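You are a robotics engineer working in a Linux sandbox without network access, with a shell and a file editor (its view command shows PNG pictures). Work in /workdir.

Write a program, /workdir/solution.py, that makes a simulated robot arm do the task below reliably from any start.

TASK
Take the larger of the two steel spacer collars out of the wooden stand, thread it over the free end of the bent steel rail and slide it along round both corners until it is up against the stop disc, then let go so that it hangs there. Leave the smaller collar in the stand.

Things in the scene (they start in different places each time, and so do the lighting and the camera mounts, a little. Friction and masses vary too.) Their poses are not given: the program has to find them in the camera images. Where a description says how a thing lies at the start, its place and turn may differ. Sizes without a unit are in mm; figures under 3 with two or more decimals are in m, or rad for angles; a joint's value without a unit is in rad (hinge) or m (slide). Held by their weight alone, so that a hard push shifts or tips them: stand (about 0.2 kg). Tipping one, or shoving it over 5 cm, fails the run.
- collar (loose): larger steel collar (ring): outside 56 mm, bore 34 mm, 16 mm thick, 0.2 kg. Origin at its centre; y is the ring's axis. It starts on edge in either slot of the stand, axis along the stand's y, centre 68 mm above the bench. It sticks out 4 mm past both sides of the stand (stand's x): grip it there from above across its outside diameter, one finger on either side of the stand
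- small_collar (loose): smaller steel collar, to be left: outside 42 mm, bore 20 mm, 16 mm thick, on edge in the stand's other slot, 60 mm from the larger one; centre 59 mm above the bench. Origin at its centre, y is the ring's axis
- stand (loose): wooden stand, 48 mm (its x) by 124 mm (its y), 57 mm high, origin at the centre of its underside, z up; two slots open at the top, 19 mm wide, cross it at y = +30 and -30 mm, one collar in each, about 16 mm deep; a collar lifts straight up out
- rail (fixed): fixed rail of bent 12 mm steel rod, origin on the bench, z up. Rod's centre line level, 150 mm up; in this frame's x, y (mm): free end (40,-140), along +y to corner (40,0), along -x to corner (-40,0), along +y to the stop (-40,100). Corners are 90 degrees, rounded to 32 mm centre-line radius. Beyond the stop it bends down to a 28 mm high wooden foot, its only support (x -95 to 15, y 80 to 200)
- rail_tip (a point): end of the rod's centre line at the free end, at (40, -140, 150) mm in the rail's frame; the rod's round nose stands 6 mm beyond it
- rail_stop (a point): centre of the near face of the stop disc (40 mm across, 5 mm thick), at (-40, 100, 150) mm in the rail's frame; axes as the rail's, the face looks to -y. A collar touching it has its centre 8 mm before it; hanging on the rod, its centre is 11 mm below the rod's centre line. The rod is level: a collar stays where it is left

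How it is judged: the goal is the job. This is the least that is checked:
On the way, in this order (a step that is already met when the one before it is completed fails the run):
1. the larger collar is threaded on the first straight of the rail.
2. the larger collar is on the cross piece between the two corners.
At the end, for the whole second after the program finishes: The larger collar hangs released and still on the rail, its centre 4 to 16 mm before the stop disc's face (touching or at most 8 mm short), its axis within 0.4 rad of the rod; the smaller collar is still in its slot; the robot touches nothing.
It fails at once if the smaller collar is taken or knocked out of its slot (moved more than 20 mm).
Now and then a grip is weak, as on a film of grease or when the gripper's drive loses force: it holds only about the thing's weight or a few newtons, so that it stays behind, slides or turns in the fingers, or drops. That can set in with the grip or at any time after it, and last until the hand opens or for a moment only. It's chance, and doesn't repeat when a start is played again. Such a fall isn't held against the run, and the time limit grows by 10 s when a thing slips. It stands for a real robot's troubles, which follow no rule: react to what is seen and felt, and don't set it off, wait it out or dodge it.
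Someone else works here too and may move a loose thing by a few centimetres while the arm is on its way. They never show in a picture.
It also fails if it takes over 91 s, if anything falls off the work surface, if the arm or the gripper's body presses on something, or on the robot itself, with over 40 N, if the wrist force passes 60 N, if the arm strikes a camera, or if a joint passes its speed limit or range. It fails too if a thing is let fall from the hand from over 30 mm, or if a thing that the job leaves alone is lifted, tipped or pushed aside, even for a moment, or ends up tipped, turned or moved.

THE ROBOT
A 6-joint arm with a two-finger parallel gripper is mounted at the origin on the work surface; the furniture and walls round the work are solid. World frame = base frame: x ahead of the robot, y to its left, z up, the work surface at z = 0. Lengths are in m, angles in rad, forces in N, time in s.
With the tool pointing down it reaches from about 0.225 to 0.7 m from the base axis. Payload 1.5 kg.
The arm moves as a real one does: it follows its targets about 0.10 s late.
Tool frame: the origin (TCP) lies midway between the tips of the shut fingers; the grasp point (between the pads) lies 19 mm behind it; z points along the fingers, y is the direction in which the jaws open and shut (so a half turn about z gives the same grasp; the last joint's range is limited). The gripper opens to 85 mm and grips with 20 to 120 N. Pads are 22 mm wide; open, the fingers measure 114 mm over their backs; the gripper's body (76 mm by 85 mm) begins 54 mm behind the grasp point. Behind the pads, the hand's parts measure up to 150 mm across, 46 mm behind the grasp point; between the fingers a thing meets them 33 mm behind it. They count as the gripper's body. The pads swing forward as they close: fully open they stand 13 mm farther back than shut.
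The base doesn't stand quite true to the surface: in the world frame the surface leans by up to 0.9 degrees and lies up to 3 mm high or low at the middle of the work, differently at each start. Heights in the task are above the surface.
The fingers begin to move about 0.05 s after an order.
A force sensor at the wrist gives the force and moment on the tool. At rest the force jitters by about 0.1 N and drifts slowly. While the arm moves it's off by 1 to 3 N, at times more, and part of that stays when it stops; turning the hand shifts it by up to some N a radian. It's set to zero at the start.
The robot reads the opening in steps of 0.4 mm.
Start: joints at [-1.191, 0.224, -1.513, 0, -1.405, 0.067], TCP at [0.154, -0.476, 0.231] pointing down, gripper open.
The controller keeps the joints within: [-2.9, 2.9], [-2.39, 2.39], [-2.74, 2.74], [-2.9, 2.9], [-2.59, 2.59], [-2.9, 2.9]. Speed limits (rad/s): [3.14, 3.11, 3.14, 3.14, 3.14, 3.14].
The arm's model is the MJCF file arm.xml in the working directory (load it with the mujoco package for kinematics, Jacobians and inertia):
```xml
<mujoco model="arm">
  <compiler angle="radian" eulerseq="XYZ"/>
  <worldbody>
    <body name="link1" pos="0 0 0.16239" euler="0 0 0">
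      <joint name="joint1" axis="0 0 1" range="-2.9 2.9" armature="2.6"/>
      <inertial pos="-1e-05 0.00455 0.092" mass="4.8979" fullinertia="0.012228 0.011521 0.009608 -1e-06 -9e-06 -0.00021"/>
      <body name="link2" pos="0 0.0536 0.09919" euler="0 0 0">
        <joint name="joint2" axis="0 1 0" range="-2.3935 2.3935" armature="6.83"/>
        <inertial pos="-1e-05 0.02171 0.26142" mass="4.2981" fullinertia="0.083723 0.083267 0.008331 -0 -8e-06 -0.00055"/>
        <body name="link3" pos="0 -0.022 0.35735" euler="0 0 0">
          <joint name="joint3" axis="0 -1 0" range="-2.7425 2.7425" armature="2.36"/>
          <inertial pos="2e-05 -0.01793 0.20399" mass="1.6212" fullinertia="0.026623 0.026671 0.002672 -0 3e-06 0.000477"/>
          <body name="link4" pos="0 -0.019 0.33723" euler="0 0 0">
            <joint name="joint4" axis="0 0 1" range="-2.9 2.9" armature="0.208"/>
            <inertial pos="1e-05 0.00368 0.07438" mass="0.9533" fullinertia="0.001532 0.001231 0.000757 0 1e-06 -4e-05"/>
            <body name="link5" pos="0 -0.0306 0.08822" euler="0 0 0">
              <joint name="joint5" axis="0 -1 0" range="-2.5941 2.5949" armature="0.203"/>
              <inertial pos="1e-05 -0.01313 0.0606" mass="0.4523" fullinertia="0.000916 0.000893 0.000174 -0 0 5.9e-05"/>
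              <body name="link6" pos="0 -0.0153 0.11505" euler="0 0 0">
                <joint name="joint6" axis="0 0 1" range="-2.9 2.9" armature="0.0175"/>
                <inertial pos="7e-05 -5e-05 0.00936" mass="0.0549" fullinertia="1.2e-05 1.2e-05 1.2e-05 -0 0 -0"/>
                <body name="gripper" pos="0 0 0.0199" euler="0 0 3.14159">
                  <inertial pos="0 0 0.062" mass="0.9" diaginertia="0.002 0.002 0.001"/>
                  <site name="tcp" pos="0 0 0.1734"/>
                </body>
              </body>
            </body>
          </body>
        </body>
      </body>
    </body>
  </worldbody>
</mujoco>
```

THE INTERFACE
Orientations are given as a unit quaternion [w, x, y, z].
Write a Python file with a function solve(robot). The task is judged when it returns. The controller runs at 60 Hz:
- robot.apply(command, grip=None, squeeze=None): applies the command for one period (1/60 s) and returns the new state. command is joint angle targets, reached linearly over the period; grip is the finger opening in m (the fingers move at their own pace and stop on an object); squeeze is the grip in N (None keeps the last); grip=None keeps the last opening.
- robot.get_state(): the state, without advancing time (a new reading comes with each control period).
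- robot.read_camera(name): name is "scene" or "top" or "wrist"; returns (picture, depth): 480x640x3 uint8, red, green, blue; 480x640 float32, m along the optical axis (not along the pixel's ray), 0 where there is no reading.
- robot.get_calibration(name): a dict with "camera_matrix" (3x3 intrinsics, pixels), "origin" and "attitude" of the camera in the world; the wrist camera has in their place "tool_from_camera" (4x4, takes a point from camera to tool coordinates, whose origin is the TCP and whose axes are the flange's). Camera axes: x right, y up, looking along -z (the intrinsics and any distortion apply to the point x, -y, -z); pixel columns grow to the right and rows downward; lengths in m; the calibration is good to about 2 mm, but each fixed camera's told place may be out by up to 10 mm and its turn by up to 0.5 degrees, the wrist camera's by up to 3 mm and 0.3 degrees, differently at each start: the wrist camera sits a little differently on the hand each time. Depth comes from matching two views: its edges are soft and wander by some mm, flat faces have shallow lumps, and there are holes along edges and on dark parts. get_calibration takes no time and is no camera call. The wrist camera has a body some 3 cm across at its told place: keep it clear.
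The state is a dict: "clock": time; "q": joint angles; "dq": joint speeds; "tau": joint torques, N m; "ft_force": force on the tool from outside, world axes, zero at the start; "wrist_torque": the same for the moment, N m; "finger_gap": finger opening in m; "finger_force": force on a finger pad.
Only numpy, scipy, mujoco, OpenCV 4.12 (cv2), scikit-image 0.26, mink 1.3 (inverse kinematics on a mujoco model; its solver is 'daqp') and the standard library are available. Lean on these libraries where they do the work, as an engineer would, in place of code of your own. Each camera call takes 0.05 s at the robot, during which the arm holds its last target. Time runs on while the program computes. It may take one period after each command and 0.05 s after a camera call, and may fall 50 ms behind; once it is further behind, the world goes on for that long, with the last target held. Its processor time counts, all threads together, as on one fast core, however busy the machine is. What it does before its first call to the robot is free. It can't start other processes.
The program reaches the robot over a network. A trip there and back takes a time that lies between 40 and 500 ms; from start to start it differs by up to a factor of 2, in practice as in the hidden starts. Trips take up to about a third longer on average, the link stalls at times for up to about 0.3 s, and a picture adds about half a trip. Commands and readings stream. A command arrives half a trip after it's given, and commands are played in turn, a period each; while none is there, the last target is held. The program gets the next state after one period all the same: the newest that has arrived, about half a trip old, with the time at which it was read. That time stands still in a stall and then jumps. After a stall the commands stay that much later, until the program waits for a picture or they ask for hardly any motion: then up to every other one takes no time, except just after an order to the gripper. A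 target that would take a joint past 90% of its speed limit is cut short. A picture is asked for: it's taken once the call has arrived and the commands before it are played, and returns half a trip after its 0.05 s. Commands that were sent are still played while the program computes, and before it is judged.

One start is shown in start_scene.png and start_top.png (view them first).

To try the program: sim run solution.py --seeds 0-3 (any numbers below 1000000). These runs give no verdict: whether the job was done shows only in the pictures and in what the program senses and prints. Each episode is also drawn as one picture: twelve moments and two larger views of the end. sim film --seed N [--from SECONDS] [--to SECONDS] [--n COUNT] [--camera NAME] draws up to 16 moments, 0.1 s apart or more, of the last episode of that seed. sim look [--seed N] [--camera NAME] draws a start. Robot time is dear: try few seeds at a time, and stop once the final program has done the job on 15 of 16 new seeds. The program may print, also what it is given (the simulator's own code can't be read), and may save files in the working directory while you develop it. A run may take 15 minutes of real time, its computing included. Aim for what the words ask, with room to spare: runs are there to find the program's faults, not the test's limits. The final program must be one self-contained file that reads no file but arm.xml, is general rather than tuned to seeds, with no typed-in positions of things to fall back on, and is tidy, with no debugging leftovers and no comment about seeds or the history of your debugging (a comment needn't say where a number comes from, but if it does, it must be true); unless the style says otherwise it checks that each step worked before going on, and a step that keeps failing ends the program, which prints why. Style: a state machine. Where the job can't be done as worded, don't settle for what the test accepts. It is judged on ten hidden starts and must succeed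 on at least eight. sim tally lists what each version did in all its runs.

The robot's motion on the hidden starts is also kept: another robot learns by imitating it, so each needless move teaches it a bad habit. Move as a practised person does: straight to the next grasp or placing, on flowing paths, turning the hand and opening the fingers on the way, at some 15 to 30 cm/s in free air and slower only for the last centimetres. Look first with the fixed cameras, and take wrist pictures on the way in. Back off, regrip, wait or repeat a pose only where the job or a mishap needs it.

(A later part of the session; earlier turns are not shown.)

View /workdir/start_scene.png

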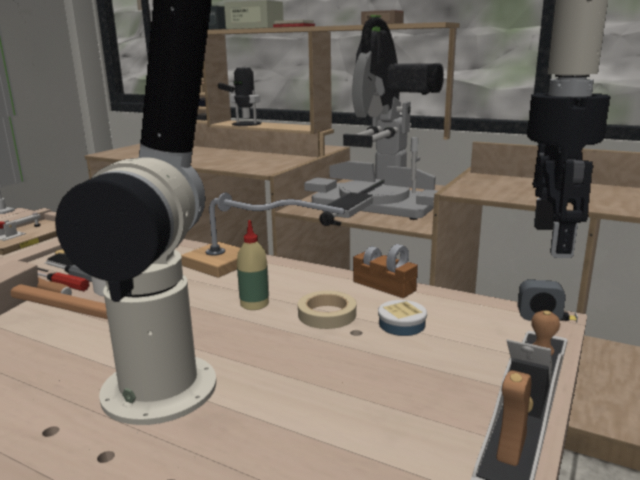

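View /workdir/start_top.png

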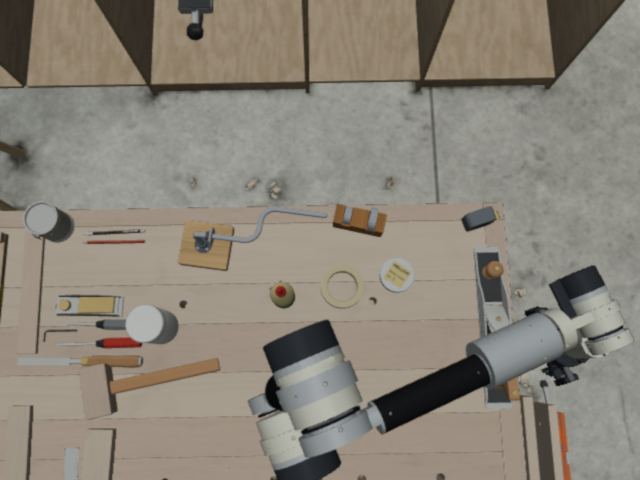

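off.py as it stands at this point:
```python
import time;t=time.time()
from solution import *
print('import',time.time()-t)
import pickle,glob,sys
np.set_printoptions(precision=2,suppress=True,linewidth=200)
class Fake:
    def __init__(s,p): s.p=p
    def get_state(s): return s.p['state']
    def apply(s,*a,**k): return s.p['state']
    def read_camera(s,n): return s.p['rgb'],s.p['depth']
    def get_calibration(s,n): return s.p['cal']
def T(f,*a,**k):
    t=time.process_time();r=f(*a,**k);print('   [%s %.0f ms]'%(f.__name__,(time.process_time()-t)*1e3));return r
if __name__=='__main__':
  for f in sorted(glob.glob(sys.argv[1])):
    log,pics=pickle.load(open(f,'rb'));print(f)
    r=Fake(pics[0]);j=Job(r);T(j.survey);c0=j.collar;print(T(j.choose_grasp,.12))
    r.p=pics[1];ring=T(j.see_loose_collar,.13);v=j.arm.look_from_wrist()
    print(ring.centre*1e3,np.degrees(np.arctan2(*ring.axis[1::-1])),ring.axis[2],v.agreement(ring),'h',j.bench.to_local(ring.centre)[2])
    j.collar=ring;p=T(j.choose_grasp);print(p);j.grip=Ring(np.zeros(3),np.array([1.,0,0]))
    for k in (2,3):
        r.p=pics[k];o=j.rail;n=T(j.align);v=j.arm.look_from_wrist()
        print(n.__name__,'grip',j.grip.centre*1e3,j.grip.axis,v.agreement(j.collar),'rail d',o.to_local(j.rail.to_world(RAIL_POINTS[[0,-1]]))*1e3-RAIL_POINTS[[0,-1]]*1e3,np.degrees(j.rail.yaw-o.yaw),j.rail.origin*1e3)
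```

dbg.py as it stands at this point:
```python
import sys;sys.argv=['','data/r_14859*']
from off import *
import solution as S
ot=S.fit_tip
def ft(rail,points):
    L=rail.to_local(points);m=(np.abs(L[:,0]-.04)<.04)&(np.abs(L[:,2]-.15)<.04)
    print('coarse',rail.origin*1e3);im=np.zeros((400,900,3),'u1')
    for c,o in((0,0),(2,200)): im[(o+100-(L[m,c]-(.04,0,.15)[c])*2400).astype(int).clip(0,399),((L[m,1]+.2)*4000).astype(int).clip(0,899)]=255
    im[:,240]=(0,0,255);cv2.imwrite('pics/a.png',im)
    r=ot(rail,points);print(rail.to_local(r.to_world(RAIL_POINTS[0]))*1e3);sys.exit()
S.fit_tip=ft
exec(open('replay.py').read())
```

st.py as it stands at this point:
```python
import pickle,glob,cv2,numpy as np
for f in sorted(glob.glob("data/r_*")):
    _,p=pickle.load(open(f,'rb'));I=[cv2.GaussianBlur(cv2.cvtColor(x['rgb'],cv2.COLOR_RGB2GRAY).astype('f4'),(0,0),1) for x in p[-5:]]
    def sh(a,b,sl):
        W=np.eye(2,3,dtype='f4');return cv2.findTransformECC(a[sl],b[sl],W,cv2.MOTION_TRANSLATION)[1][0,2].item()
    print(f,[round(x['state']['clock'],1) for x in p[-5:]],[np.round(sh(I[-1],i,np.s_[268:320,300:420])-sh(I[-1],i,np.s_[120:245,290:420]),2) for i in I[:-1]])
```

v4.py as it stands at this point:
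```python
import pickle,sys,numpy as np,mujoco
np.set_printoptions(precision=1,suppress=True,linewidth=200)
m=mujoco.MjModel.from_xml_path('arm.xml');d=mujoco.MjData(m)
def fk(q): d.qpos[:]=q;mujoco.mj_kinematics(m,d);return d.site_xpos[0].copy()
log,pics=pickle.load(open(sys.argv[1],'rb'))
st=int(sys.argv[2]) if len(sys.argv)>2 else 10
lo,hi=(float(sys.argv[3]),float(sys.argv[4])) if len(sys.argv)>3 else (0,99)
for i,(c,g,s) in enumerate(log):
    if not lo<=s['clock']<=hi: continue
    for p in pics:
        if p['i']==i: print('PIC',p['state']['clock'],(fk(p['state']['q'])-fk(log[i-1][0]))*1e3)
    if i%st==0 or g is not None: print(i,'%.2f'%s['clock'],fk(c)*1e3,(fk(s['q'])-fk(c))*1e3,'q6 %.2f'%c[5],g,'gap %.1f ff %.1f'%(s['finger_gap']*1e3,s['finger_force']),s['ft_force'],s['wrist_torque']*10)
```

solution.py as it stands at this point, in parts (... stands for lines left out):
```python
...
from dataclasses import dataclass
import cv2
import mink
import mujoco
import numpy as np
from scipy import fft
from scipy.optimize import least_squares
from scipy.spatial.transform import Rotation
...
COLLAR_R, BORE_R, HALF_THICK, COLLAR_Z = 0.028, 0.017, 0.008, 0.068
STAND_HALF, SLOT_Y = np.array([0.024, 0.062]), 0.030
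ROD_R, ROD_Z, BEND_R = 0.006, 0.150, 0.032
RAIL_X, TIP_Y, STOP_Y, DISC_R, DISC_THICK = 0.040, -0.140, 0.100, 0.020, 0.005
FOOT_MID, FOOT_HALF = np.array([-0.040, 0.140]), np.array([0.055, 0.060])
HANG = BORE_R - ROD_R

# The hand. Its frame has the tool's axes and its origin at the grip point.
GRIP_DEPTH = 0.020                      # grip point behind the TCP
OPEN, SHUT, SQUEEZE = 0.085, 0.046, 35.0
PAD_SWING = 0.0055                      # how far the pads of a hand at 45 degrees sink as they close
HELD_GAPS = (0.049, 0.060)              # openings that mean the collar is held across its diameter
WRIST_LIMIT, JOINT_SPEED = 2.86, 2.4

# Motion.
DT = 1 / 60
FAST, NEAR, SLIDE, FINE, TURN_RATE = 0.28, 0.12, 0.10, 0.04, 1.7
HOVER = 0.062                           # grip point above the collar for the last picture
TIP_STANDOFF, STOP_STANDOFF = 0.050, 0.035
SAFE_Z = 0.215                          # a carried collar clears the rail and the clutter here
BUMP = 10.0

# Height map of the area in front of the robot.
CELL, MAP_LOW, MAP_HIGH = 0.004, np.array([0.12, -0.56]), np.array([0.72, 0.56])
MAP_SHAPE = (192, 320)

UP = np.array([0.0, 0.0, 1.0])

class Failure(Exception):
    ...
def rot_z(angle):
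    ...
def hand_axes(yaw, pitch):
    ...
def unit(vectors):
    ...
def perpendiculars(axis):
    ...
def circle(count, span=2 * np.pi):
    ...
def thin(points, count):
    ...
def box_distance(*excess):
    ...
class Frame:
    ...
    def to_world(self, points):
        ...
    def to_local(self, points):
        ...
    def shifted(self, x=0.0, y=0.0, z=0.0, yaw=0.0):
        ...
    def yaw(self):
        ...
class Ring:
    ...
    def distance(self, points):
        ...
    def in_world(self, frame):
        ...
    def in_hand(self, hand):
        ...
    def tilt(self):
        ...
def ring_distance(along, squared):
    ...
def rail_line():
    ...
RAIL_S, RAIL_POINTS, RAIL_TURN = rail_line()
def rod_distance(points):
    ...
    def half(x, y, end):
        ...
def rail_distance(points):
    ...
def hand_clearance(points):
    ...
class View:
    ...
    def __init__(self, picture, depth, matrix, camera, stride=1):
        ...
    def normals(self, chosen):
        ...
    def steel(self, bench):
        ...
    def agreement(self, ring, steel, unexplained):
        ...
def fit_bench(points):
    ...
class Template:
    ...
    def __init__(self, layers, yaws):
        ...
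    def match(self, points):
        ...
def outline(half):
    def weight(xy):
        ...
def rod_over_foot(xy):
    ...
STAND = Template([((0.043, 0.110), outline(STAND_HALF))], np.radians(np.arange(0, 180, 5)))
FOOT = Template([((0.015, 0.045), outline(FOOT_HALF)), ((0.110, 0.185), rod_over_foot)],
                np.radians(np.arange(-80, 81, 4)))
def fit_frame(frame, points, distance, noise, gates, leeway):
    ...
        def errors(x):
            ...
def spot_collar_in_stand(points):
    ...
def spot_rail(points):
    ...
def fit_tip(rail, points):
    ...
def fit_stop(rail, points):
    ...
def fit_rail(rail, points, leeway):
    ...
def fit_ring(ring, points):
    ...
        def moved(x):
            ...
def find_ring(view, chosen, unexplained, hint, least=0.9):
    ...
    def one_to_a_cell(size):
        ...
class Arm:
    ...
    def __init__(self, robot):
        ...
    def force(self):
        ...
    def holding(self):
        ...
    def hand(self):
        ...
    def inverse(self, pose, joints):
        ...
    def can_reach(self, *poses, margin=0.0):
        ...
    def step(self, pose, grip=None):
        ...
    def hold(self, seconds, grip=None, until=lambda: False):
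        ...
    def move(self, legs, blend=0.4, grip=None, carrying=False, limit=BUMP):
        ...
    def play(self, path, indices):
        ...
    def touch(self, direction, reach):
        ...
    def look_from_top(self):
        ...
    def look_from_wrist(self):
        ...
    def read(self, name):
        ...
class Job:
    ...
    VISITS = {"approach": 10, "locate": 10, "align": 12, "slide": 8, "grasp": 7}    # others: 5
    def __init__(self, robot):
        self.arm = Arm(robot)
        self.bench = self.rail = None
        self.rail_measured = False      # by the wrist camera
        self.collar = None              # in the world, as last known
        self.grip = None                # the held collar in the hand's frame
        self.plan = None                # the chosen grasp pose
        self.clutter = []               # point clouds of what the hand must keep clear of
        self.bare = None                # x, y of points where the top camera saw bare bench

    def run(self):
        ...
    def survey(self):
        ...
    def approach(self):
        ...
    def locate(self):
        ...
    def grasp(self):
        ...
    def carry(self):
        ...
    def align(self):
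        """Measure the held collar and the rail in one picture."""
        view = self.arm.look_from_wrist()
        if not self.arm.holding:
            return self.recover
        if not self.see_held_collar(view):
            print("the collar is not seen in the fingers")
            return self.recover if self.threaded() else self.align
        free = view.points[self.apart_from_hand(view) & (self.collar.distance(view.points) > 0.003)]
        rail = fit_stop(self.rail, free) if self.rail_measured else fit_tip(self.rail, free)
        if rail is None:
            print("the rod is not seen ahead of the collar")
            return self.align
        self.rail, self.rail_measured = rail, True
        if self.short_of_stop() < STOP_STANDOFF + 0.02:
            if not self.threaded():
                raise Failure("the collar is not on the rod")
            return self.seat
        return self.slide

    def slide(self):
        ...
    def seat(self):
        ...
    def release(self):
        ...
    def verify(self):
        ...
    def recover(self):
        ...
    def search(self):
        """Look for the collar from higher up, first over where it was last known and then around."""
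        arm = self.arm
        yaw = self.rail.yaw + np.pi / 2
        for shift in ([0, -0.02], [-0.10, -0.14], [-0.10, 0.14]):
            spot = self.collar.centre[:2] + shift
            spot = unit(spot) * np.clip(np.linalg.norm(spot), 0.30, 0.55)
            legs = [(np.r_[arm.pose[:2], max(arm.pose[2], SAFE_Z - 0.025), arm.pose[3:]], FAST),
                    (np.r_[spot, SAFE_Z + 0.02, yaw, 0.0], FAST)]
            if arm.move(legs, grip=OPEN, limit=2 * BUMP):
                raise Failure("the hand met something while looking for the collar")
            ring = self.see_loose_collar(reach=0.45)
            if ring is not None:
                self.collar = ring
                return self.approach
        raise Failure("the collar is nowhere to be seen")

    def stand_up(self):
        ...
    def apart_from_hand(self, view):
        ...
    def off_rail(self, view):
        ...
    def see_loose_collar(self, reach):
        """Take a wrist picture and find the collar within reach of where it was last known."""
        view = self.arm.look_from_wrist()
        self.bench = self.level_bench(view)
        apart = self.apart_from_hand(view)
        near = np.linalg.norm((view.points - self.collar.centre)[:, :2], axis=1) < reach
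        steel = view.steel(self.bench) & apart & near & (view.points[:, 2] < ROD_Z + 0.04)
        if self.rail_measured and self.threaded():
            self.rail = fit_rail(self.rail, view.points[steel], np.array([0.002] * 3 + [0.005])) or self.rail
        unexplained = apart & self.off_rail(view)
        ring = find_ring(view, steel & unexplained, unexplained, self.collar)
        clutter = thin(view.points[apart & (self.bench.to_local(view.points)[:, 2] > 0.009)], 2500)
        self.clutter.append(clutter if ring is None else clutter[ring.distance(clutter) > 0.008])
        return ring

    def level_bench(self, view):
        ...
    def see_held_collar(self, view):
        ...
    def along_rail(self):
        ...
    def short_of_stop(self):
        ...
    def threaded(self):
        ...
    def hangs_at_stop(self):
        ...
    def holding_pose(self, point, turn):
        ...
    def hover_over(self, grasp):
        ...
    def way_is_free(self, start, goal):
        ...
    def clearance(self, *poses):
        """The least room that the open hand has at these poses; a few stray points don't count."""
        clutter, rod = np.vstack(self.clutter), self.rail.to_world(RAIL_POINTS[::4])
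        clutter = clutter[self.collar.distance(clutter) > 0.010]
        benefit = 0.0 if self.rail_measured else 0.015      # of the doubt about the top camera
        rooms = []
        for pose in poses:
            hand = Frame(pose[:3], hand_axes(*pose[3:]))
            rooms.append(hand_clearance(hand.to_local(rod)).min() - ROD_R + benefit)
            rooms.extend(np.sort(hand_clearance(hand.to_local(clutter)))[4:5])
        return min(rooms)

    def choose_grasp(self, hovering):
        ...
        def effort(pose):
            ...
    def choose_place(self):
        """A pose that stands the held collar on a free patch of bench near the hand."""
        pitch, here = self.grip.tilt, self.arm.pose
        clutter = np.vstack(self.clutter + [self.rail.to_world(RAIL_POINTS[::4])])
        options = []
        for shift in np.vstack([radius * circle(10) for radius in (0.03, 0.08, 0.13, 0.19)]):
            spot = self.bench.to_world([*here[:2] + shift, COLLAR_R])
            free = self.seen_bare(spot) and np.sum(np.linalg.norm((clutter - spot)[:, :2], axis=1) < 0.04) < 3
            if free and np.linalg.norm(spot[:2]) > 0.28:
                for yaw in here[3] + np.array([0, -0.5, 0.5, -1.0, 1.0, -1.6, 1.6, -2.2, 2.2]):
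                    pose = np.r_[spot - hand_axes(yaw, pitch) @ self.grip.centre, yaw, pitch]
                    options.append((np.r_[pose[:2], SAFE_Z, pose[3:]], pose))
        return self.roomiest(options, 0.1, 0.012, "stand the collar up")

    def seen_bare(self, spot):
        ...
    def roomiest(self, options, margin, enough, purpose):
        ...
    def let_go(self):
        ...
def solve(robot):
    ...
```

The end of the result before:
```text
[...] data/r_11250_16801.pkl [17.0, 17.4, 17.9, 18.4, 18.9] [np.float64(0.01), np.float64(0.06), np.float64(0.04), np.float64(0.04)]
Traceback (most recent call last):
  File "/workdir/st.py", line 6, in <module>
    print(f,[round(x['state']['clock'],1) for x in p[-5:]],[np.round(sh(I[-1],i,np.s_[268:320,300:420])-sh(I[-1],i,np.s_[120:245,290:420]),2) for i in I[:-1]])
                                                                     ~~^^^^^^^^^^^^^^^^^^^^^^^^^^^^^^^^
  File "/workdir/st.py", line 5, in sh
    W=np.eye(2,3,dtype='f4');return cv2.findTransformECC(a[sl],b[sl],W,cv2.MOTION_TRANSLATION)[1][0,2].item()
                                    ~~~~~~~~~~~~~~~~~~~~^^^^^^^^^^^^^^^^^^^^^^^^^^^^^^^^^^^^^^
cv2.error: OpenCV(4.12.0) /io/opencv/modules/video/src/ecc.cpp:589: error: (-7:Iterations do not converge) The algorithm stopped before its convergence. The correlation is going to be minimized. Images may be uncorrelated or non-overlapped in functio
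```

```bash
cd /workdir; cat > dbg.py <<'E'
from off import *
for f in ('data/r_11835*','data/r_13530*'):
    log,pics=pickle.load(open(glob.glob(f)[0],'rb'))
    r=Fake(pics[0]);j=Job(r);j.survey();top=j.rail
    r.p=pics[3];j.arm=Arm(r);v=j.arm.look_from_wrist();true=fit_tip(top,v.points[j.apart_from_hand(v)])
    print(top.to_local(true.to_world(RAIL_POINTS[[0,-1]]))*1e3-RAIL_POINTS[[0,-1]]*1e3)
    for c,g,s in log[-40::8]+log[-1:]:
        j.arm.state=s;h=j.arm.hand();L=h.to_local(true.to_world(RAIL_POINTS));k=hand_clearance(L).argmin()
        print(s['clock'],true.to_local(h.origin)*1e3,h.axes[:,2],L[k]*1e3,hand_clearance(L)[k]*1e3-6,s['ft_force'])
    j.arm.state=dict(q=log[-1][0]);h=j.arm.hand();print('cmd',true.to_local(h.origin)*1e3,[hand_clearance(h.to_local(x.to_world(RAIL_POINTS))).min()*1e3-6 for x in(true,top)])
E
python dbg.py; mkdir -p keep; mv data/r_11835* data/r_13530* keep; python st.py
```

```text
import 1.9251844882965088
[[ -2.35 -15.57   3.74]
 [  2.07 -14.15   3.74]]
21.125 [-20.51 -75.96 215.36] [ 0.23 -0.35 -0.91] [-35.9  -84.27  54.78] 52.73666341251977 [-0.34 -1.02 -3.25]
21.2083 [-28.49 -72.37 216.47] [ 0.24 -0.41 -0.88] [-53.56 -77.33  46.23] 53.68459951800538 [-0.56 -0.82 -2.07]
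21.3833 [-47.2  -68.75 211.65] [ 0.21 -0.55 -0.81] [-59.72 -76.38  31.46] 50.26439869870335 [-0.63 -3.51 -0.93]
21.45 [-54.11 -65.41 208.37] [ 0.19 -0.61 -0.77] [-59.61 -75.01  25.03] 47.348038099231374 [-0.73 -2.38 -0.89]
21.65 [-60.86 -60.35 177.13] [ 0.16 -0.67 -0.72] [-38.92 -72.64  -1.12] 24.63692526175824 [ 0.18 -1.05 -1.22]
21.7417 [-60.75 -60.2  159.79] [ 0.16 -0.67 -0.72] [-31.62 -65.81 -17.78] 10.865573129409725 [ 0.52 -1.63 -3.05]
cmd [-61.85 -63.63  70.71] [np.float64(-2.6834921287769227), np.float64(-3.4642670583057384)]
[[ -5.97 -16.96  -2.16]
 [ -0.25 -15.13  -2.16]]
28.725 [-98.74 -20.26 152.59] [ 0.12 -0.22 -0.97] [-15.45  70.94   5.61] 7.390443611698862 [-0.   -0.75 -0.48]
28.8667 [-98.7  -20.4  152.42] [ 0.12 -0.22 -0.97] [-15.39  71.     5.43] 7.432870508403131 [-0.19 -0.57 -0.23]
28.9833 [-98.67 -20.44 152.35] [ 0.12 -0.22 -0.97] [-16.3   70.72   5.6 ] 7.42857171806844 [ 0.06 -0.54 -0.17]
29.125 [-98.45 -20.17 150.78] [ 0.12 -0.22 -0.97] [-15.89  70.6    4.09] 7.182434665681143 [ 0.06 -0.25  0.32]
29.2583 [-98.36 -20.88 140.33] [ 0.12 -0.21 -0.97] [-16.95  71.24  -6.39] 8.132075096929334 [-1.14  0.16 -0.44]
29.375 [-96.92 -24.05 127.12] [ 0.12 -0.22 -0.97] [ -7.7   77.48 -22.78] 1.6312861138370307 [ 0.12  0.19 -0.02]
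cmd [-89.2  -33.22  86.8 ] [np.float64(-8.910323505337798), np.float64(1.8340120386105747)]
data/r_11250_16801.pkl [17.0, 17.4, 17.9, 18.4, 18.9] [np.float64(0.01), np.float64(0.06), np.float64(0.04), np.float64(0.04)]
data/r_13858_16791.pkl [15.3, 15.7, 15.9, 16.3, 16.6] [np.float64(0.01), np.float64(-0.03), np.float64(-0.02), np.float64(-0.01)]
data/r_16456_16793.pkl [15.3, 15.6, 15.9, 16.2, 16.6] [np.float64(0.02), np.float64(-0.01), np.float64(-0.01), np.float64(-0.02)]
```

```bash
cd /workdir; python - <<'E'
s=open('solution.py').read()
def R(a,b):
    global s
    assert s.count(a)==1,a
    s=s.replace(a,b)
R("        benefit = 0.0 if self.rail_measured else 0.015      # of the doubt about the top camera\n","")
R("- ROD_R + benefit)","- ROD_R - self.rod_margin)")
R("""# by the wrist camera
""","""# by the wrist camera, together with the collar
        self.rod_margin = -0.015        # kept from the rod; the stand is taken to be within reach
""")
R("self.rail, self.rail_measured = rail, True","self.rail, self.rail_measured, self.rod_margin = rail, True, 0.002")
R("""        yaw = self.rail.yaw + np.pi / 2
        for shift""","""        yaw = self.rail.yaw + np.pi / 2
        if self.rod_margin < 0:
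            self.rod_margin = ROUGH
        for shift""")
R("""        unexplained = apart & self.off_rail(view)
""","""        elif self.rod_margin == ROUGH:
            rail = fit_tip(self.rail, view.points[steel])
            if rail is not None and abs(self.rail.to_local(rail.origin)[1]) < ROUGH:
                self.rail, self.rod_margin = rail, 0.005
        unexplained = apart & self.off_rail(view)
""")
R("BUMP = 10.0\n","ROUGH = 0.025                           # how far off a thing placed by the top camera alone may be\nBUMP = 10.0\n")
R("clutter = np.vstack(self.clutter + [self.rail.to_world(RAIL_POINTS[::4])])","clutter, rod = np.vstack(self.clutter), self.rail.to_world(RAIL_POINTS)")
R("            if free and np.linalg.norm(spot[:2]) > 0.28:","            if free and np.linalg.norm(spot[:2]) > 0.28 and np.linalg.norm((rod - spot)[:, :2], axis=1).min() > 0.11:")
R("for shift in np.vstack([radius * circle(10) for radius in (0.03, 0.08, 0.13, 0.19)]):","for shift in np.vstack([radius * circle(count) for radius, count in\n                                ((0.03, 5), (0.08, 10), (0.13, 16), (0.19, 22), (0.26, 28))]):")
open('solution.py','w').write(s)
E
mv data/r_* old/
f(){ grep -vE "drawn|s  (survey|release)" | tr -s ' ' | tr '\n' ' ' | sed 's/seed /\nseed /g;s/(forces[^)]*)//g'; }
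(cat solution.py; echo "TIMES=[0.75]"; cat drop.py rec.py) > td.py; sim run td.py --seeds 18 | f
(cat solution.py; echo "TIMES=[1.1]"; cat drop.py rec.py) > td.py; sim run td.py --seeds 19,31 | f; ls -t pics | head -3
```

```text

seed 18: ran (20.54 s, 0.33 s of it while the program computed)  peaks : {'wrist_N': 17.89, 'joint_speed': 0.68}  printed:  forced drop after 0.75  0.4 s approach  3.1 s locate  3.9 s grasp  5.3 s carry  6.5 s align  7.2 s recover  7.2 s search  8.5 s approach  10.3 s locate  10.8 s grasp  17.0 s stand_up  stopped: there is no room to stand the collar up  data/r_11835_16891.pkl 1 run 
seed 19: ran (39.85 s, 0.61 s of it while the program computed)  peaks : {'wrist_N': 31.52, 'joint_speed': 0.74}  printed:  forced drop after 1.1  0.3 s approach  3.0 s locate  3.6 s grasp  5.3 s carry  6.8 s align  7.4 s recover  7.4 s search  8.6 s approach  10.3 s locate  10.8 s grasp  16.1 s stand_up  24.4 s approach  25.4 s locate  25.9 s grasp  27.9 s carry  29.6 s align  30.1 s slide  34.5 s align  34.9 s seat  37.9 s verify  done: the collar hangs 0.0 mm from the stop, 0.03 rad askew  data/r_13530_16979.pkl 
seed 31: ran (43.18 s, 0.53 s of it while the program computed)  peaks : {'wrist_N': 33.83, 'joint_speed': 0.72}  printed:  forced drop after 1.1  0.2 s approach  2.8 s locate  3.2 s grasp  4.8 s carry  6.2 s align  6.7 s recover  6.7 s search  7.8 s approach  9.4 s locate  10.0 s grasp  16.2 s stand_up  27.2 s approach  28.2 s locate  28.7 s grasp  30.6 s carry  32.4 s align  32.9 s slide  37.3 s align  37.8 s seat  41.3 s verify  done: the collar hangs 0.3 mm from the stop, 0.00 rad askew  data/r_11507_16976.pkl 2 run film_56_31.png
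film_56_19.png
film_54_18.png
```

```bash
cd /workdir; for f in data/r_13530* data/r_11507*; do python v4.py $f 1 | awk '{print}' | python -c "
import sys,re,numpy as np
last=0
for l in sys.stdin:
    m=re.findall(r'\[([^\]]*)\]',l)
    if len(m)==4:
        F=np.linalg.norm([float(x) for x in m[2].split()]);t=float(l.split()[1])
        if F>13 and t>last+.15: print(l.strip());last=t
"; echo; done
cat > dbg.py <<'E'
import sys;sys.argv=['','data/r_11835*']
from off import *
orr=Job.roomiest
def rr(s,o,m,e,p):
    if 'stand' in p:
        print(len(o),s.arm.pose,s.grip.tilt)
        for w,q in o: print(q,round(s.clearance(*np.linspace(w,q,12))*1e3),s.arm.can_reach(w,q,margin=m),s.arm.can_reach(w))
    return orr(s,o,m,e,p)
Job.roomiest=rr
exec(open('replay.py').read())
E
python dbg.py | tail -40
```

```text
811 15.90 [429.9 -26.3   2.2] [ 0.7 -1.  -4. ] q6 -0.26 None gap 79.3 ff 4.9 [ 8.9 -2.  10.3] [-10.1  -8.3  10.9]
820 16.06 [429.9 -26.3   2.2] [ 1.  -1.4  0.2] q6 -0.26 None gap 57.6 ff 14.9 [12.3  6.4 30. ] [-9.2 10.9  2. ]
829 16.22 [430.3 -26.1   2.8] [ 0.8 -2.   0.3] q6 -0.26 None gap 53.5 ff 41.9 [ 9.2  2.1 21.4] [-8.9  5.8  5.4]
839 16.37 [436.9 -22.3  10.3] [-6.5 -5.8 -6.9] q6 -0.27 None gap 51.7 ff 48.8 [-0.4 -0.2 17.2] [-9.  14.5  0.1]
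849 16.53 [448.9 -15.4  24.1] [-18.5 -12.7 -20.7] q6 -0.27 None gap 51.7 ff 48.8 [-0.3 -0.3 16.9] [-9.4 14.6  0.4]
1476 27.93 [334.2 -17.7   5.8] [ 0.3 -0.   0.2] q6 -1.48 None gap 53.9 ff 31.6 [-8.9  0.9 28.1] [10.7  8.3  3. ]
1486 28.10 [334.2 -17.7   9. ] [ 0.4 -0.  -2.9] q6 -1.47 None gap 53.5 ff 32.3 [-4.1 -0.9 25. ] [6.3 1.8 1.1]
1496 28.26 [333.4 -19.1  28.3] [  1.2   1.3 -22.2] q6 -1.45 None gap 53.5 ff 32.3 [-4.1 -1.  24.8] [6.3 1.9 1.2]

840 16.02 [ 492.5 -156.     2.9] [ 0.1 -0.8 -4.2] q6 -2.62 None gap 79.3 ff 4.2 [-4.1 -9.9  8.5] [-9.1 10.1 10.6]
849 16.18 [ 492.5 -156.     2.9] [-3.1 -3.5 -0.2] q6 -2.62 None gap 56.1 ff 12.4 [-12.5 -24.6  24.4] [-14.5  37.   32.4]
859 16.36 [ 493.1 -157.     4.1] [-3.8 -2.6 -0.9] q6 -2.62 None gap 53.5 ff 35.9 [ -6.5 -17.6  17.1] [-11.1  23.   20.3]
869 16.52 [ 497.9 -165.2   13.6] [ -8.6   5.6 -10.4] q6 -2.61 None gap 53.5 ff 35.9 [ -6.7 -18.   17. ] [-11.3  23.2  20.2]

import 1.9959726333618164
  0.4 s  survey
  pic 0
  0.4 s  approach
  3.1 s  locate
  pic 1
     1.00 [  47.42 -316.66   71.34] [-0.3   0.95  0.01] [459.44 156.73   1.15] -0.265
  3.9 s  grasp
  5.3 s  carry
  6.5 s  align
  pic 2
  7.2 s  recover
  7.2 s  search
  pic 3
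     0.00 [  43.75 -202.27  141.8 ] [-0.06  1.   -0.  ] [454.84 143.23   4.91] -0.275
     0.00 [  43.75 -202.27  141.8 ] [-0.06  1.   -0.  ] [454.84 143.23   4.91] -0.275
     1.00 [  41.43 -184.96    7.83] [-0.    0.01  1.  ] [454.84 143.23   4.91] -0.275
     1.00 [  41.45 -184.95    7.83] [-0.    0.01  1.  ] [454.84 143.23   4.91] -0.275
     0.34 [  14.34 -210.05   22.29] [-0.05  0.01  1.  ] [454.84 143.23   4.91] -0.275
     0.33 [  14.19 -207.68   22.02] [-0.03  0.01  1.  ] [454.84 143.23   4.91] -0.275
     0.42 [ -35.57 -179.73   21.25] [-0.01  0.01  1.  ] [454.84 143.23   4.91] -0.275
     0.35 [  12.82 -209.2    22.3 ] [-0.05  0.02  1.  ] [454.84 143.23   4.91] -0.275
     0.40 [ -21.91 -185.14   21.52] [0.01 0.01 1.  ] [454.84 143.23   4.91] -0.275
     0.42 [ -46.8  -196.25   21.18] [-0.    0.01  1.  ] [454.84 143.23   4.91] -0.275
  8.5 s  approach
 10.3 s  locate
  pic 4
     0.86 [  40.67 -184.75    7.6 ] [-0.01  0.01  1.  ] [454.84 143.23   4.91] -0.275
 10.8 s  grasp
 17.0 s  stand_up
  pic 5
     1.00 [ 120.62 -139.32   98.68] [ 0.01 -0.   -1.  ] [454.84 143.23   4.91] -0.275
0 [ 0.53 -0.02  0.11  0.26 -0.79] 0.7666414042749726
there is no room to stand the collar up
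```

```bash
cd /workdir; sed -i 's/PAD_SWING = 0.0055 /PAD_SWING = 0.0070 /; s/pitch, here = self.grip.tilt, self.arm.pose/pitch, here = self.grip.tilt, self.plan/; s/free patch of bench near the hand/free patch of bench near where it lay/' solution.py
mv data/r_* old/
f(){ grep -vE "drawn|s  (survey|release)" | tr -s ' ' | tr '\n' ' ' | sed 's/seed /\nseed /g;s/(forces[^)]*)//g'; }
(cat solution.py; echo "TIMES=[0.75]"; cat drop.py rec.py) > td.py; sim run td.py --seeds 18 | f; echo; sed -n '/^class Arm/,$p' solution.py; awk 'length>115' solution.py
```

```text

seed 18: ran (42.62 s, 0.41 s of it while the program computed)  peaks : {'wrist_N': 16.47, 'joint_speed': 0.72}  printed:  forced drop after 0.75  0.4 s approach  3.1 s locate  3.9 s grasp  5.4 s carry  6.6 s align  7.2 s recover  7.2 s search  8.6 s approach  10.3 s locate  10.9 s grasp  16.9 s stand_up  25.9 s approach  27.2 s locate  27.7 s grasp  29.3 s carry  31.1 s align  31.7 s slide  36.1 s align  36.7 s seat  40.5 s verify  done: the collar hangs 0.1 mm from the stop, 0.02 rad askew  data/r_11835_17091.pkl 1 run 
class Arm:
    """Smooth, guarded motion. A pose is the grip point, then the hand's yaw and pitch."""

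    def __init__(self, robot):
        self.model = mujoco.MjModel.from_xml_path("arm.xml")
        self.solver, self.measured = mink.Configuration(self.model), mink.Configuration(self.model)
        self.task = mink.FrameTask("tcp", "site", position_cost=1.0, orientation_cost=0.3)
        self.robot = robot
        self.state = robot.get_state()
        self.joints = np.array(self.state["q"])
        hand = self.hand()
        self.pose = np.r_[hand.origin, hand.yaw, 0.0]
        self.last_held = hand   # where the hand was when the fingers last held the collar
        self.delay = 0.5        # time from a command to the reading of its effect

    @property
    def force(self):
        return np.array(self.state["ft_force"])

    @property
    def holding(self):
        return HELD_GAPS[0] < self.state["finger_gap"] < HELD_GAPS[1]

    def hand(self):
        self.measured.update(np.array(self.state["q"]))
        site = self.measured.data.site("tcp")
        axes = site.xmat.reshape(3, 3).copy()
        return Frame(site.xpos - GRIP_DEPTH * axes[:, 2], axes)

    def inverse(self, pose, joints):
        """Joint angles for a pose, near the given ones and regardless of their limits."""
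        axes = hand_axes(*pose[3:])
        self.task.set_target(mink.SE3.from_rotation_and_translation(
            mink.SO3.from_matrix(axes), pose[:3] + GRIP_DEPTH * axes[:, 2]))
        self.solver.update(joints)
        for _ in range(2):
            step = mink.solve_ik(self.solver, [self.task], 1.0, "daqp", 1e-7, limits=[])
            self.solver.integrate_inplace(step, 1.0)
        return self.solver.q

    def can_reach(self, *poses, margin=0.0):
        """Whether the poses can be passed in turn within the joint ranges, the wrist well bent."""
        joints, last = self.joints, self.pose
        for pose in poses:
            for between in np.linspace(last, pose, 2 + int(np.linalg.norm(pose - last) / 0.2))[1:]:
                joints = self.inverse(between, joints)
                if abs(joints[4]) < 0.5:
                    return False
            if np.any(np.abs(joints) > self.model.jnt_range[:, 1] - margin):
                return False
            last = pose
        return True

    def step(self, pose, grip=None):
        """Go on to a nearby pose in one period, or in more if a joint would be too fast."""
        self.pose, target = np.array(pose), self.inverse(pose, self.joints)
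        periods = 1 + int(np.abs(target - self.joints).max() / (JOINT_SPEED * DT))
        for joints in np.linspace(self.joints, target, periods + 1)[1:]:
            self.joints = joints
            self.hold(DT, grip)

    def hold(self, seconds, grip=None, until=lambda: False):
        # The last joint only spins the collar about its centre, so it may stop short at its limit.
        command = np.r_[self.joints[:5], np.clip(self.joints[5], -WRIST_LIMIT, WRIST_LIMIT)]
        for _ in range(round(seconds / DT)):
            self.state = self.robot.apply(command, grip=grip, squeeze=None if grip is None else SQUEEZE)
            grip = None
            if self.holding:
                self.last_held = self.hand()
            if until():
                return True
        return False

    def move(self, legs, blend=0.4, grip=None, carrying=False, limit=BUMP):
        """Follow legs of (pose, speed) with blended corners. Returns None, "lost" or "bump".

        On losing the collar the arm brakes; on a bump it returns to where the force arose.
        """
        poses = np.array([self.pose] + [pose for pose, _ in legs])
        steps = np.diff(poses, axis=0)
        spans = np.maximum(np.linalg.norm(steps[:, :3], axis=1) / [speed for _, speed in legs],
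                           np.abs(steps[:, 3:]).max(axis=1) / TURN_RATE)
        times = np.r_[0, np.cumsum(spans + 1e-6)]
        window = np.hanning(round(blend / DT) + 2)[1:-1]
        ticks = np.arange(2 - len(window), times[-1] / DT + len(window)) * DT
        path = np.column_stack([np.convolve(np.interp(ticks, times, column), window / window.sum(), "valid")
                                for column in poses.T])
        rest = self.force
        for index, pose in enumerate(path):
            self.step(pose, grip if index == 0 else None)
            if np.linalg.norm(self.force - rest) > limit and self.force @ self.force > rest @ rest:
                felt = np.linalg.norm(path[:index + 1, :3] - self.hand().origin, axis=1).argmin()
                back = max(0, felt - 3)
                ease = (1 - np.cos(np.linspace(0, np.pi, 8 + round(1.3 * (index - back))))) / 2
                self.play(path, index + (back - index) * ease)
                self.hold(self.delay)
                return "bump"
            if carrying and not self.holding:
                self.play(path, index + np.cumsum(np.linspace(0.9, 0, 12)))
                return "lost"
        return None

    def play(self, path, indices):
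        for pose in np.column_stack([np.interp(indices, np.arange(len(path)), c) for c in path.T]):
            self.step(pose)

    def touch(self, direction, reach):
        """Creep along a direction until something pushes back, and rest against it."""
        start, rest, holding = self.pose, self.force, self.holding
        stride = np.r_[direction, 0, 0] * 0.001 / self.delay * DT
        for count in range(1, int(reach / np.linalg.norm(stride))):
            self.step(start + count * stride)
            if self.holding != holding:
                return False
            if (rest - self.force) @ direction > 3.5:
                self.move([(self.pose - np.r_[direction, 0, 0] * 0.001, FINE)], blend=0.1, limit=np.inf)
                return True
        return False

    def look_from_top(self):
        picture, depth = self.read("top")
        calibration = self.robot.get_calibration("top")
        axes = Rotation.from_quat(calibration["attitude"], scalar_first=True).as_matrix()
        return View(picture, depth, calibration["camera_matrix"], Frame(calibration["origin"], axes))

    def look_from_wrist(self):
        self.hold(0.12)
        picture, depth = self.read("wrist")
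        calibration, hand = self.robot.get_calibration("wrist"), self.hand()
        mount = np.asarray(calibration["tool_from_camera"])
        camera = Frame(hand.to_world(mount[:3, 3] + GRIP_DEPTH * UP), hand.axes @ mount[:3, :3])
        return View(picture, depth, calibration["camera_matrix"], camera, stride=2)

    def read(self, name):
        before = self.state["clock"]
        images = self.robot.read_camera(name)
        self.state = self.robot.get_state()
        self.delay = float(np.clip(self.state["clock"] - before, 0.3, 0.7))
        return images


# ---------------------------------------------------------------- the job

class Job:
    """Each state is a method that checks its own result and returns the next state.

    survey > approach > locate > grasp > carry > align > slide > align > seat > release > verify.
    A lost collar leads through recover (and search) back to locate; one that lies flat is first
    set on edge by stand_up.
    """

    VISITS = {"approach": 10, "locate": 10, "align": 12, "slide": 8, "grasp": 7}    # others: 5

    def __init__(self, robot):
        self.arm = Arm(robot)
        self.bench = self.rail = None
        self.rail_measured = False      # by the wrist camera, together with the collar
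        self.rod_margin = -0.015        # kept from the rod; the stand is taken to be within reach
        self.collar = None              # in the world, as last known
        self.grip = None                # the held collar in the hand's frame
        self.plan = None                # the chosen grasp pose
        self.clutter = []               # point clouds of what the hand must keep clear of
        self.bare = None                # x, y of points where the top camera saw bare bench

    def run(self):
        state, visits = self.survey, {}
        while state is not None:
            name = state.__name__
            visits[name] = visits.get(name, 0) + 1
            if visits[name] > self.VISITS.get(name, 5):
                raise Failure(f"the step '{name}' keeps failing")
            print(f"{self.arm.state['clock']:5.1f} s  {name}")
            state = state()

    # ------------------------------------------------------------ states

    def survey(self):
        """Find the bench, the stand and the rail with the top camera."""
        points = self.arm.look_from_top().points
        points = points[np.all((points[:, :2] > MAP_LOW) & (points[:, :2] < MAP_HIGH), axis=1)]
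        self.bench = fit_bench(points)
        points = self.bench.to_local(points)
        collar, rail = spot_collar_in_stand(points), spot_rail(points)
        if collar is None or rail is None:
            print("the top picture does not show the", "stand" if collar is None else "rail")
            return self.survey
        self.collar = collar.in_world(self.bench)
        self.rail = Frame(self.bench.to_world(rail.origin), self.bench.axes @ rail.axes)
        self.bare = thin(points[np.abs(points[:, 2]) < 0.008, :2], 12000)
        tall = points[(points[:, 2] > 0.115) & (points[:, 2] < 0.190)]
        self.clutter = [self.bench.to_world(thin(tall[rail_distance(rail.to_local(tall)) > 0.030], 500))]
        return self.approach

    def approach(self):
        """Bring the open hand above the collar."""
        hover, here = self.hover_over(self.choose_grasp(hovering=False)), self.arm.pose
        legs, away = [], np.linalg.norm(here[:2] - hover[:2])
        if away > 0.08:
            high = SAFE_Z - 0.025
            if here[2] < high:
                legs.append((np.r_[here[:2], high, here[3:]], FAST))
            over = hover[:2] + (here[:2] - hover[:2]) * 0.035 / away
            legs.append((np.r_[over, max(high, hover[2]), hover[3:]], FAST))
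        if self.arm.move(legs + [(hover, 0.18)], blend=0.55, grip=OPEN, limit=2 * BUMP):
            raise Failure("the hand met something on its way to the collar")
        return self.locate

    def locate(self):
        """Measure the collar from close by; it may have been moved."""
        ring = self.see_loose_collar(reach=0.13)
        if ring is None:
            return self.search
        self.collar = ring
        if self.hangs_at_stop():
            return None
        self.plan = self.choose_grasp(hovering=True)
        change = self.hover_over(self.plan) - self.arm.pose
        if np.linalg.norm(change[:3]) > 0.08 or np.abs(change[3:]).max() > 0.6:
            return self.approach
        return self.grasp

    def grasp(self):
        """Go down round the collar and close across its diameter."""
        arm, plan = self.arm, self.plan
        inward = np.r_[hand_axes(*plan[3:])[:, 2], 0, 0]
        above = plan - inward * max(0.045, (plan - arm.pose) @ inward - 0.012)
        if arm.move([(above, NEAR), (plan - 0.012 * inward, NEAR), (plan, 0.06)], blend=0.3):
            print("the fingers met something on the way down")
            return self.recover
        if abs(self.collar.axis[2]) > 0.95:
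            # Only the pads' corners reach a flat collar: feel for what it lies on and stay just off it.
            arm.hold(arm.delay)
            arm.touch(-UP, 0.010)
            plan = arm.pose + [0, 0, PAD_SWING, 0, 0]
            arm.move([(plan, FINE)], blend=0.2)
        arm.hold(1.0 + arm.delay, grip=SHUT, until=lambda: arm.state["finger_gap"] < HELD_GAPS[1])
        if not arm.hold(0.6, until=lambda: arm.holding and arm.state["finger_force"] > 0.6 * SQUEEZE):
            print("the grip is not firm")
            return self.recover
        self.grip = self.collar.in_hand(Frame(plan[:3], hand_axes(*plan[3:])))
        if self.threaded():
            arm.hold(0.1)       # the closing pads press the collar onto the rod; let that force build
            return self.slide if self.short_of_stop() > STOP_STANDOFF + 0.02 else self.align
        return self.stand_up if abs(self.grip.tilt) > 0.35 else self.carry

    def carry(self):
        """Lift the collar clear and bring it before the rail's tip."""
        arm = self.arm
        goal = self.holding_pose([RAIL_X, TIP_Y - TIP_STANDOFF, ROD_Z], 0.0)
        leaning = abs(arm.pose[4]) > 0.1
        lifted = self.hover_over(arm.pose) if leaning else arm.pose + [0, 0, HOVER, 0, 0]
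        legs = [(arm.pose + [0, 0, 0.022, 0, 0], 0.16), (lifted, 0.16)]
        if not self.way_is_free(lifted, goal):
            legs += [(np.r_[lifted[:2], SAFE_Z, lifted[3:]], FAST), (np.r_[goal[:2], SAFE_Z, goal[3:]], FAST)]
        elif lifted[2] < 0.120:
            legs.append((np.r_[lifted[:2], 0.135, lifted[3:]], FAST))
        outcome = arm.move(legs + [(goal, FAST)], carrying=True, limit=1.5 * BUMP)
        if outcome == "bump":
            raise Failure("the collar met something on its way to the rail")
        return self.recover if outcome else self.align

    def align(self):
        """Measure the held collar and the rail in one picture."""
        view = self.arm.look_from_wrist()
        if not self.arm.holding:
            return self.recover
        if not self.see_held_collar(view):
            print("the collar is not seen in the fingers")
            return self.recover if self.threaded() else self.align
        free = view.points[self.apart_from_hand(view) & (self.collar.distance(view.points) > 0.003)]
        rail = fit_stop(self.rail, free) if self.rail_measured else fit_tip(self.rail, free)
        if rail is None:
            print("the rod is not seen ahead of the collar")
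            return self.align
        self.rail, self.rail_measured, self.rod_margin = rail, True, 0.002
        if self.short_of_stop() < STOP_STANDOFF + 0.02:
            if not self.threaded():
                raise Failure("the collar is not on the rod")
            return self.seat
        return self.slide

    def slide(self):
        """Pass the bore along the rod's centre line, over the tip and round both corners."""
        here = self.rail.to_local(self.collar.centre)
        legs, done = [], self.along_rail()
        if not self.threaded():
            lined_up = min(here[1] + 0.020, TIP_Y - 0.024)
            legs = [(self.holding_pose([RAIL_X, lined_up, ROD_Z], 0.0), SLIDE),
                    (self.holding_pose([RAIL_X, TIP_Y, ROD_Z], 0.0), 0.06)]
            done = 0.0
        ahead = (RAIL_S > done + 0.004) & (RAIL_S < RAIL_S[-1] - STOP_STANDOFF)
        legs += [(self.holding_pose(point, turn), SLIDE)
                 for point, turn in zip(RAIL_POINTS[ahead], RAIL_TURN[ahead])]
        outcome = self.arm.move(legs, blend=0.3, carrying=True)
        if outcome == "bump":
            print("the collar rubs on the rod")
        return self.recover if outcome == "lost" else self.align

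    def seat(self):
        """Lower the collar to just above the rod and bring it up against the stop disc."""
        arm = self.arm
        goal = self.holding_pose([-RAIL_X, STOP_Y - HALF_THICK - 0.0015, ROD_Z - HANG + 0.0015], 0.0)
        outcome = arm.move([(goal, FINE)], blend=0.3, carrying=True)
        if outcome is None and not arm.touch(self.rail.axes[:, 1], 0.006):
            print("the stop was not felt")
        return self.release

    def release(self):
        """Let go and lift the hand off."""
        self.collar = self.grip.in_world(self.arm.hand())
        self.let_go()
        return self.verify

    def verify(self):
        """Check that the collar hangs at the stop."""
        ring = self.see_loose_collar(reach=0.13)
        if ring is None:
            return self.search
        self.collar = ring
        if self.hangs_at_stop():
            return None
        self.plan = self.choose_grasp(hovering=True)
        return self.grasp

    def recover(self):
        """The collar is not firmly held: open the hand and look for the collar where it was left."""
        arm = self.arm
        if self.grip is not None:
            self.collar = self.grip.in_world(arm.last_held)
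            if np.linalg.norm((self.collar.centre - self.plan[:3])[:2]) < 0.020 and not self.threaded():
                self.collar.centre[2] = self.plan[2]
            elif not self.threaded():
                self.grip = None
                return self.search
        self.let_go()
        return self.locate if np.linalg.norm(self.collar.centre[:2] - arm.pose[:2]) < 0.05 else self.approach

    def search(self):
        """Look for the collar from higher up, first over where it was last known and then around."""
        arm = self.arm
        yaw = self.rail.yaw + np.pi / 2
        if self.rod_margin < 0:
            self.rod_margin = ROUGH
        for shift in ([0, -0.02], [-0.10, -0.14], [-0.10, 0.14]):
            spot = self.collar.centre[:2] + shift
            spot = unit(spot) * np.clip(np.linalg.norm(spot), 0.30, 0.55)
            legs = [(np.r_[arm.pose[:2], max(arm.pose[2], SAFE_Z - 0.025), arm.pose[3:]], FAST),
                    (np.r_[spot, SAFE_Z + 0.02, yaw, 0.0], FAST)]
            if arm.move(legs, grip=OPEN, limit=2 * BUMP):
                raise Failure("the hand met something while looking for the collar")
            ring = self.see_loose_collar(reach=0.45)
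            if ring is not None:
                self.collar = ring
                return self.approach
        raise Failure("the collar is nowhere to be seen")

    def stand_up(self):
        """Set a collar that was picked up lying flat on its edge, to grip it again from above."""
        arm = self.arm
        lifted = self.hover_over(arm.pose)
        if arm.move([(lifted, NEAR)], carrying=True):
            return self.recover
        if not self.see_held_collar(arm.look_from_wrist()):
            return self.recover
        place = self.choose_place()
        legs = [(np.r_[lifted[:2], SAFE_Z, lifted[3:]], FAST), (np.r_[place[:2], SAFE_Z, place[3:]], FAST),
                (place + [0, 0, 0.030, 0, 0], 0.2), (place + [0, 0, 0.002, 0, 0], FINE)]
        outcome = arm.move(legs, carrying=True, limit=1.5 * BUMP)
        if outcome == "lost":
            return self.recover
        if outcome is None:
            arm.hold(arm.delay)
            if not arm.touch(-UP, 0.016) and arm.holding:
                raise Failure("the bench was not felt under the collar")
        self.collar = self.grip.in_world(arm.hand())
        self.let_go()
        return self.approach

    # ------------------------------------------------------------ seeing

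    def apart_from_hand(self, view):
        """Which points of a wrist view are not on the fingers or the gripper's body."""
        x, y, z = self.arm.hand().to_local(view.points).T
        inner = max(0.025, self.arm.state["finger_gap"] / 2 - 0.007)
        fingers = (np.abs(x) < 0.026) & (np.abs(y) > inner) & (np.abs(y) < 0.085) & (z < 0.020)
        body = (np.abs(x) < 0.045) & (np.abs(y) < 0.085) & (z < -0.034)
        return ~(fingers | body)

    def off_rail(self, view):
        """Which points are not on the rail, once that is known well enough to tell."""
        if not self.rail_measured:
            return np.ones(len(view.points), bool)
        local = self.rail.to_local(view.points)
        near = np.abs(local[:, 2] - ROD_Z) < 0.025
        near[near] = (rail_distance(local[near]) < 0.0025) | (local[near, 1] > STOP_Y + 0.001)
        return ~near

    def see_loose_collar(self, reach):
        """Take a wrist picture and find the collar within reach of where it was last known."""
        view = self.arm.look_from_wrist()
        self.bench = self.level_bench(view)
        apart = self.apart_from_hand(view)
        near = np.linalg.norm((view.points - self.collar.centre)[:, :2], axis=1) < reach
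        steel = view.steel(self.bench) & apart & near & (view.points[:, 2] < ROD_Z + 0.04)
        if self.rail_measured and self.threaded():
            self.rail = fit_rail(self.rail, view.points[steel], np.array([0.002] * 3 + [0.005])) or self.rail
        elif self.rod_margin == ROUGH:
            rail = fit_tip(self.rail, view.points[steel])
            if rail is not None and abs(self.rail.to_local(rail.origin)[1]) < ROUGH:
                self.rail, self.rod_margin = rail, 0.005
        unexplained = apart & self.off_rail(view)
        ring = find_ring(view, steel & unexplained, unexplained, self.collar)
        clutter = thin(view.points[apart & (self.bench.to_local(view.points)[:, 2] > 0.009)], 2500)
        self.clutter.append(clutter if ring is None else clutter[ring.distance(clutter) > 0.008])
        return ring

    def level_bench(self, view):
        """The bench at the height that a wrist view shows, keeping its lean."""
        heights = self.bench.to_local(view.points)[:, 2]
        heights = heights[np.abs(heights) < 0.02]
        return self.bench.shifted(z=np.median(heights)) if len(heights) > 500 else self.bench

    def see_held_collar(self, view):
        hand = self.arm.hand()
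        near = np.linalg.norm(view.points - hand.origin, axis=1) < 0.055
        chosen = near & self.apart_from_hand(view) & self.off_rail(view)
        ring = find_ring(view, chosen, chosen, self.grip.in_world(hand), least=0.75)
        if ring is not None:
            self.collar, self.grip = ring, ring.in_hand(hand)
        return ring is not None

    def along_rail(self):
        """How far from the tip the point of the rod nearest to the collar lies."""
        return RAIL_S[np.linalg.norm(RAIL_POINTS - self.rail.to_local(self.collar.centre), axis=1).argmin()]

    def short_of_stop(self):
        return RAIL_S[-1] - self.along_rail()

    def threaded(self):
        centre = self.rail.to_local(self.collar.centre[None])
        return self.rail_measured and self.along_rail() > 0 and rod_distance(centre)[0] + ROD_R < BORE_R + 0.002

    def hangs_at_stop(self):
        gap = STOP_Y - HALF_THICK - self.rail.to_local(self.collar.centre)[1]
        askew = np.arccos(min(1, abs(self.collar.axis @ self.rail.axes[:, 1])))
        if not (self.threaded() and gap < 0.004 and askew < 0.25):
            return False
        print(f"done: the collar hangs {max(gap, 0) * 1000:.1f} mm from the stop, {askew:.2f} rad askew")
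        return True

    # ------------------------------------------------------------ planning

    def holding_pose(self, point, turn):
        """The hand's pose that puts the held collar at a point of the rail's frame, facing along it."""
        yaw, pitch = self.rail.yaw + np.pi / 2 + turn, np.clip(self.grip.tilt, -0.35, 0.35)
        return np.r_[self.rail.to_world(point) - hand_axes(yaw, pitch) @ self.grip.centre, yaw, pitch]

    def hover_over(self, grasp):
        """A pose back along the fingers from a grasp; near the rail the fingertips stay above it."""
        inward = hand_axes(*grasp[3:])[:, 2]
        distance = HOVER
        if abs(grasp[4]) > 0.1:
            distance = 0.13
        elif np.linalg.norm((self.rail.to_world(RAIL_POINTS) - grasp[:3])[:, :2], axis=1).min() < 0.095:
            distance = max(HOVER, ROD_Z + 0.030 - grasp[2])
        return grasp - distance * np.r_[inward, 0, 0]

    def way_is_free(self, start, goal):
        """Whether a carry to the tip at the rod's height passes neither the rail nor anything tall."""
        tall = np.vstack(self.clutter)
        tall = tall[(tall[:, 2] > 0.110) & (rail_distance(self.rail.to_local(tall)) > 0.040)]
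        way = np.linspace(start[:2], goal[:2], 15)
        in_the_way = np.linalg.norm(tall[:, None, :2] - way, axis=2).min(axis=1) < 0.085
        return in_the_way.sum() < 5 and self.rail.to_local(start[:3])[1] < TIP_Y - 0.030

    def clearance(self, *poses):
        """The least room that the open hand has at these poses; a few stray points don't count."""
        clutter, rod = np.vstack(self.clutter), self.rail.to_world(RAIL_POINTS[::4])
        clutter = clutter[self.collar.distance(clutter) > 0.010]
        rooms = []
        for pose in poses:
            hand = Frame(pose[:3], hand_axes(*pose[3:]))
            rooms.append(hand_clearance(hand.to_local(rod)).min() - ROD_R - self.rod_margin)
            rooms.extend(np.sort(hand_clearance(hand.to_local(clutter)))[4:5])
        return min(rooms)

    def choose_grasp(self, hovering):
        """The reachable grasp across the collar's diameter that has room and needs least turning.

        From afar the later turn to the rail counts too, and there is more to spare for what a close
        look may change. A collar that lies flat is taken with the hand at 45 degrees.
        """
        centre, axis = self.collar.centre, self.collar.axis
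        if self.threaded():
            ahead = self.rail.yaw + np.pi / 2 + np.interp(self.along_rail(), RAIL_S, RAIL_TURN)
            yaw = ahead + (np.arctan2(axis[1], axis[0]) - ahead + np.pi / 2) % np.pi - np.pi / 2
            return np.r_[centre, yaw, 0.0]
        options = []
        if abs(axis[2]) > 0.95:
            options = [np.r_[centre + 0.008 * UP, yaw, pitch]
                       for yaw in np.radians(np.arange(-150, 151, 15)) for pitch in (np.pi / 4, -np.pi / 4)]
        else:
            for half_turns in range(-2, 3):
                yaw = np.arctan2(axis[1], axis[0]) + half_turns * np.pi
                rise = np.arcsin(axis[2]) * (-1) ** half_turns
                pitches = [0.0, 0.25, -0.25] if abs(rise) < 0.15 else [np.clip(rise, -p, p) for p in (0.3, 0.7)]
                options += [np.r_[centre, yaw, pitch] for pitch in pitches]
        ahead = self.rail.yaw + np.pi / 2

        def effort(pose):
            turning = np.abs(pose[3:] - self.arm.pose[3:]).sum()
            camera_low = pose[4] < -0.5
            return turning if hovering else turning + 2 * abs(pose[3] - ahead) + 10 * camera_low

        ways = [(self.hover_over(pose), pose) for pose in sorted(options, key=effort)]
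        return self.roomiest(ways, 0.0 if hovering else 0.1, 0.004 if hovering else 0.012, "grasp the collar")

    def choose_place(self):
        """A pose that stands the held collar on a free patch of bench near where it lay."""
        pitch, here = self.grip.tilt, self.plan
        clutter, rod = np.vstack(self.clutter), self.rail.to_world(RAIL_POINTS)
        options = []
        for shift in np.vstack([radius * circle(count) for radius, count in
                                ((0.03, 5), (0.08, 10), (0.13, 16), (0.19, 22), (0.26, 28))]):
            spot = self.bench.to_world([*here[:2] + shift, COLLAR_R])
            free = self.seen_bare(spot) and np.sum(np.linalg.norm((clutter - spot)[:, :2], axis=1) < 0.04) < 3
            if free and np.linalg.norm(spot[:2]) > 0.28 and np.linalg.norm((rod - spot)[:, :2], axis=1).min() > 0.11:
                for yaw in here[3] + np.array([0, -0.5, 0.5, -1.0, 1.0, -1.6, 1.6, -2.2, 2.2]):
                    pose = np.r_[spot - hand_axes(yaw, pitch) @ self.grip.centre, yaw, pitch]
                    options.append((np.r_[pose[:2], SAFE_Z, pose[3:]], pose))
        return self.roomiest(options, 0.1, 0.012, "stand the collar up")

    def seen_bare(self, spot):
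        near = self.bare[np.linalg.norm(self.bare - spot[:2], axis=1) < 0.06]
        return all(np.any(np.linalg.norm(near - probe, axis=1) < 0.010) for probe in spot[:2] + 0.04 * circle(8))

    def roomiest(self, options, margin, enough, purpose):
        """The first of the (way in, pose) options that has enough room, or else the one with most."""
        best, most = None, 0.001
        for way_in, pose in options:
            if self.clearance(pose) <= most:
                continue
            room = self.clearance(*np.linspace(way_in, pose, 2 + int(np.linalg.norm(way_in - pose) / 0.015)))
            if room > most and self.arm.can_reach(way_in, pose, margin=margin):
                best, most = pose, room
                if room >= enough:
                    break
        if best is None:
            raise Failure(f"there is no room to {purpose}")
        return best

    def let_go(self):
        """Open the hand and draw it back to where the camera has a clear view of the collar."""
        arm = self.arm
        self.grip = None
        if arm.holding:
            for opening in np.linspace(0.054, 0.059, 15):   # ease off, or the collar is left swinging
                arm.hold(2 * DT, grip=opening)
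        arm.hold(0.25, grip=OPEN)
        inward = np.r_[hand_axes(*arm.pose[3:])[:, 2], 0, 0]
        beyond = (np.r_[self.collar.centre, 0, 0] - arm.pose) @ inward
        arm.move([(arm.pose - inward * max(0.0, HOVER - beyond), 0.16)], limit=2 * BUMP)


def solve(robot):
    try:
        Job(robot).run()
    except Failure as reason:
        print("stopped:", reason)
            if free and np.linalg.norm(spot[:2]) > 0.28 and np.linalg.norm((rod - spot)[:, :2], axis=1).min() > 0.11:
```

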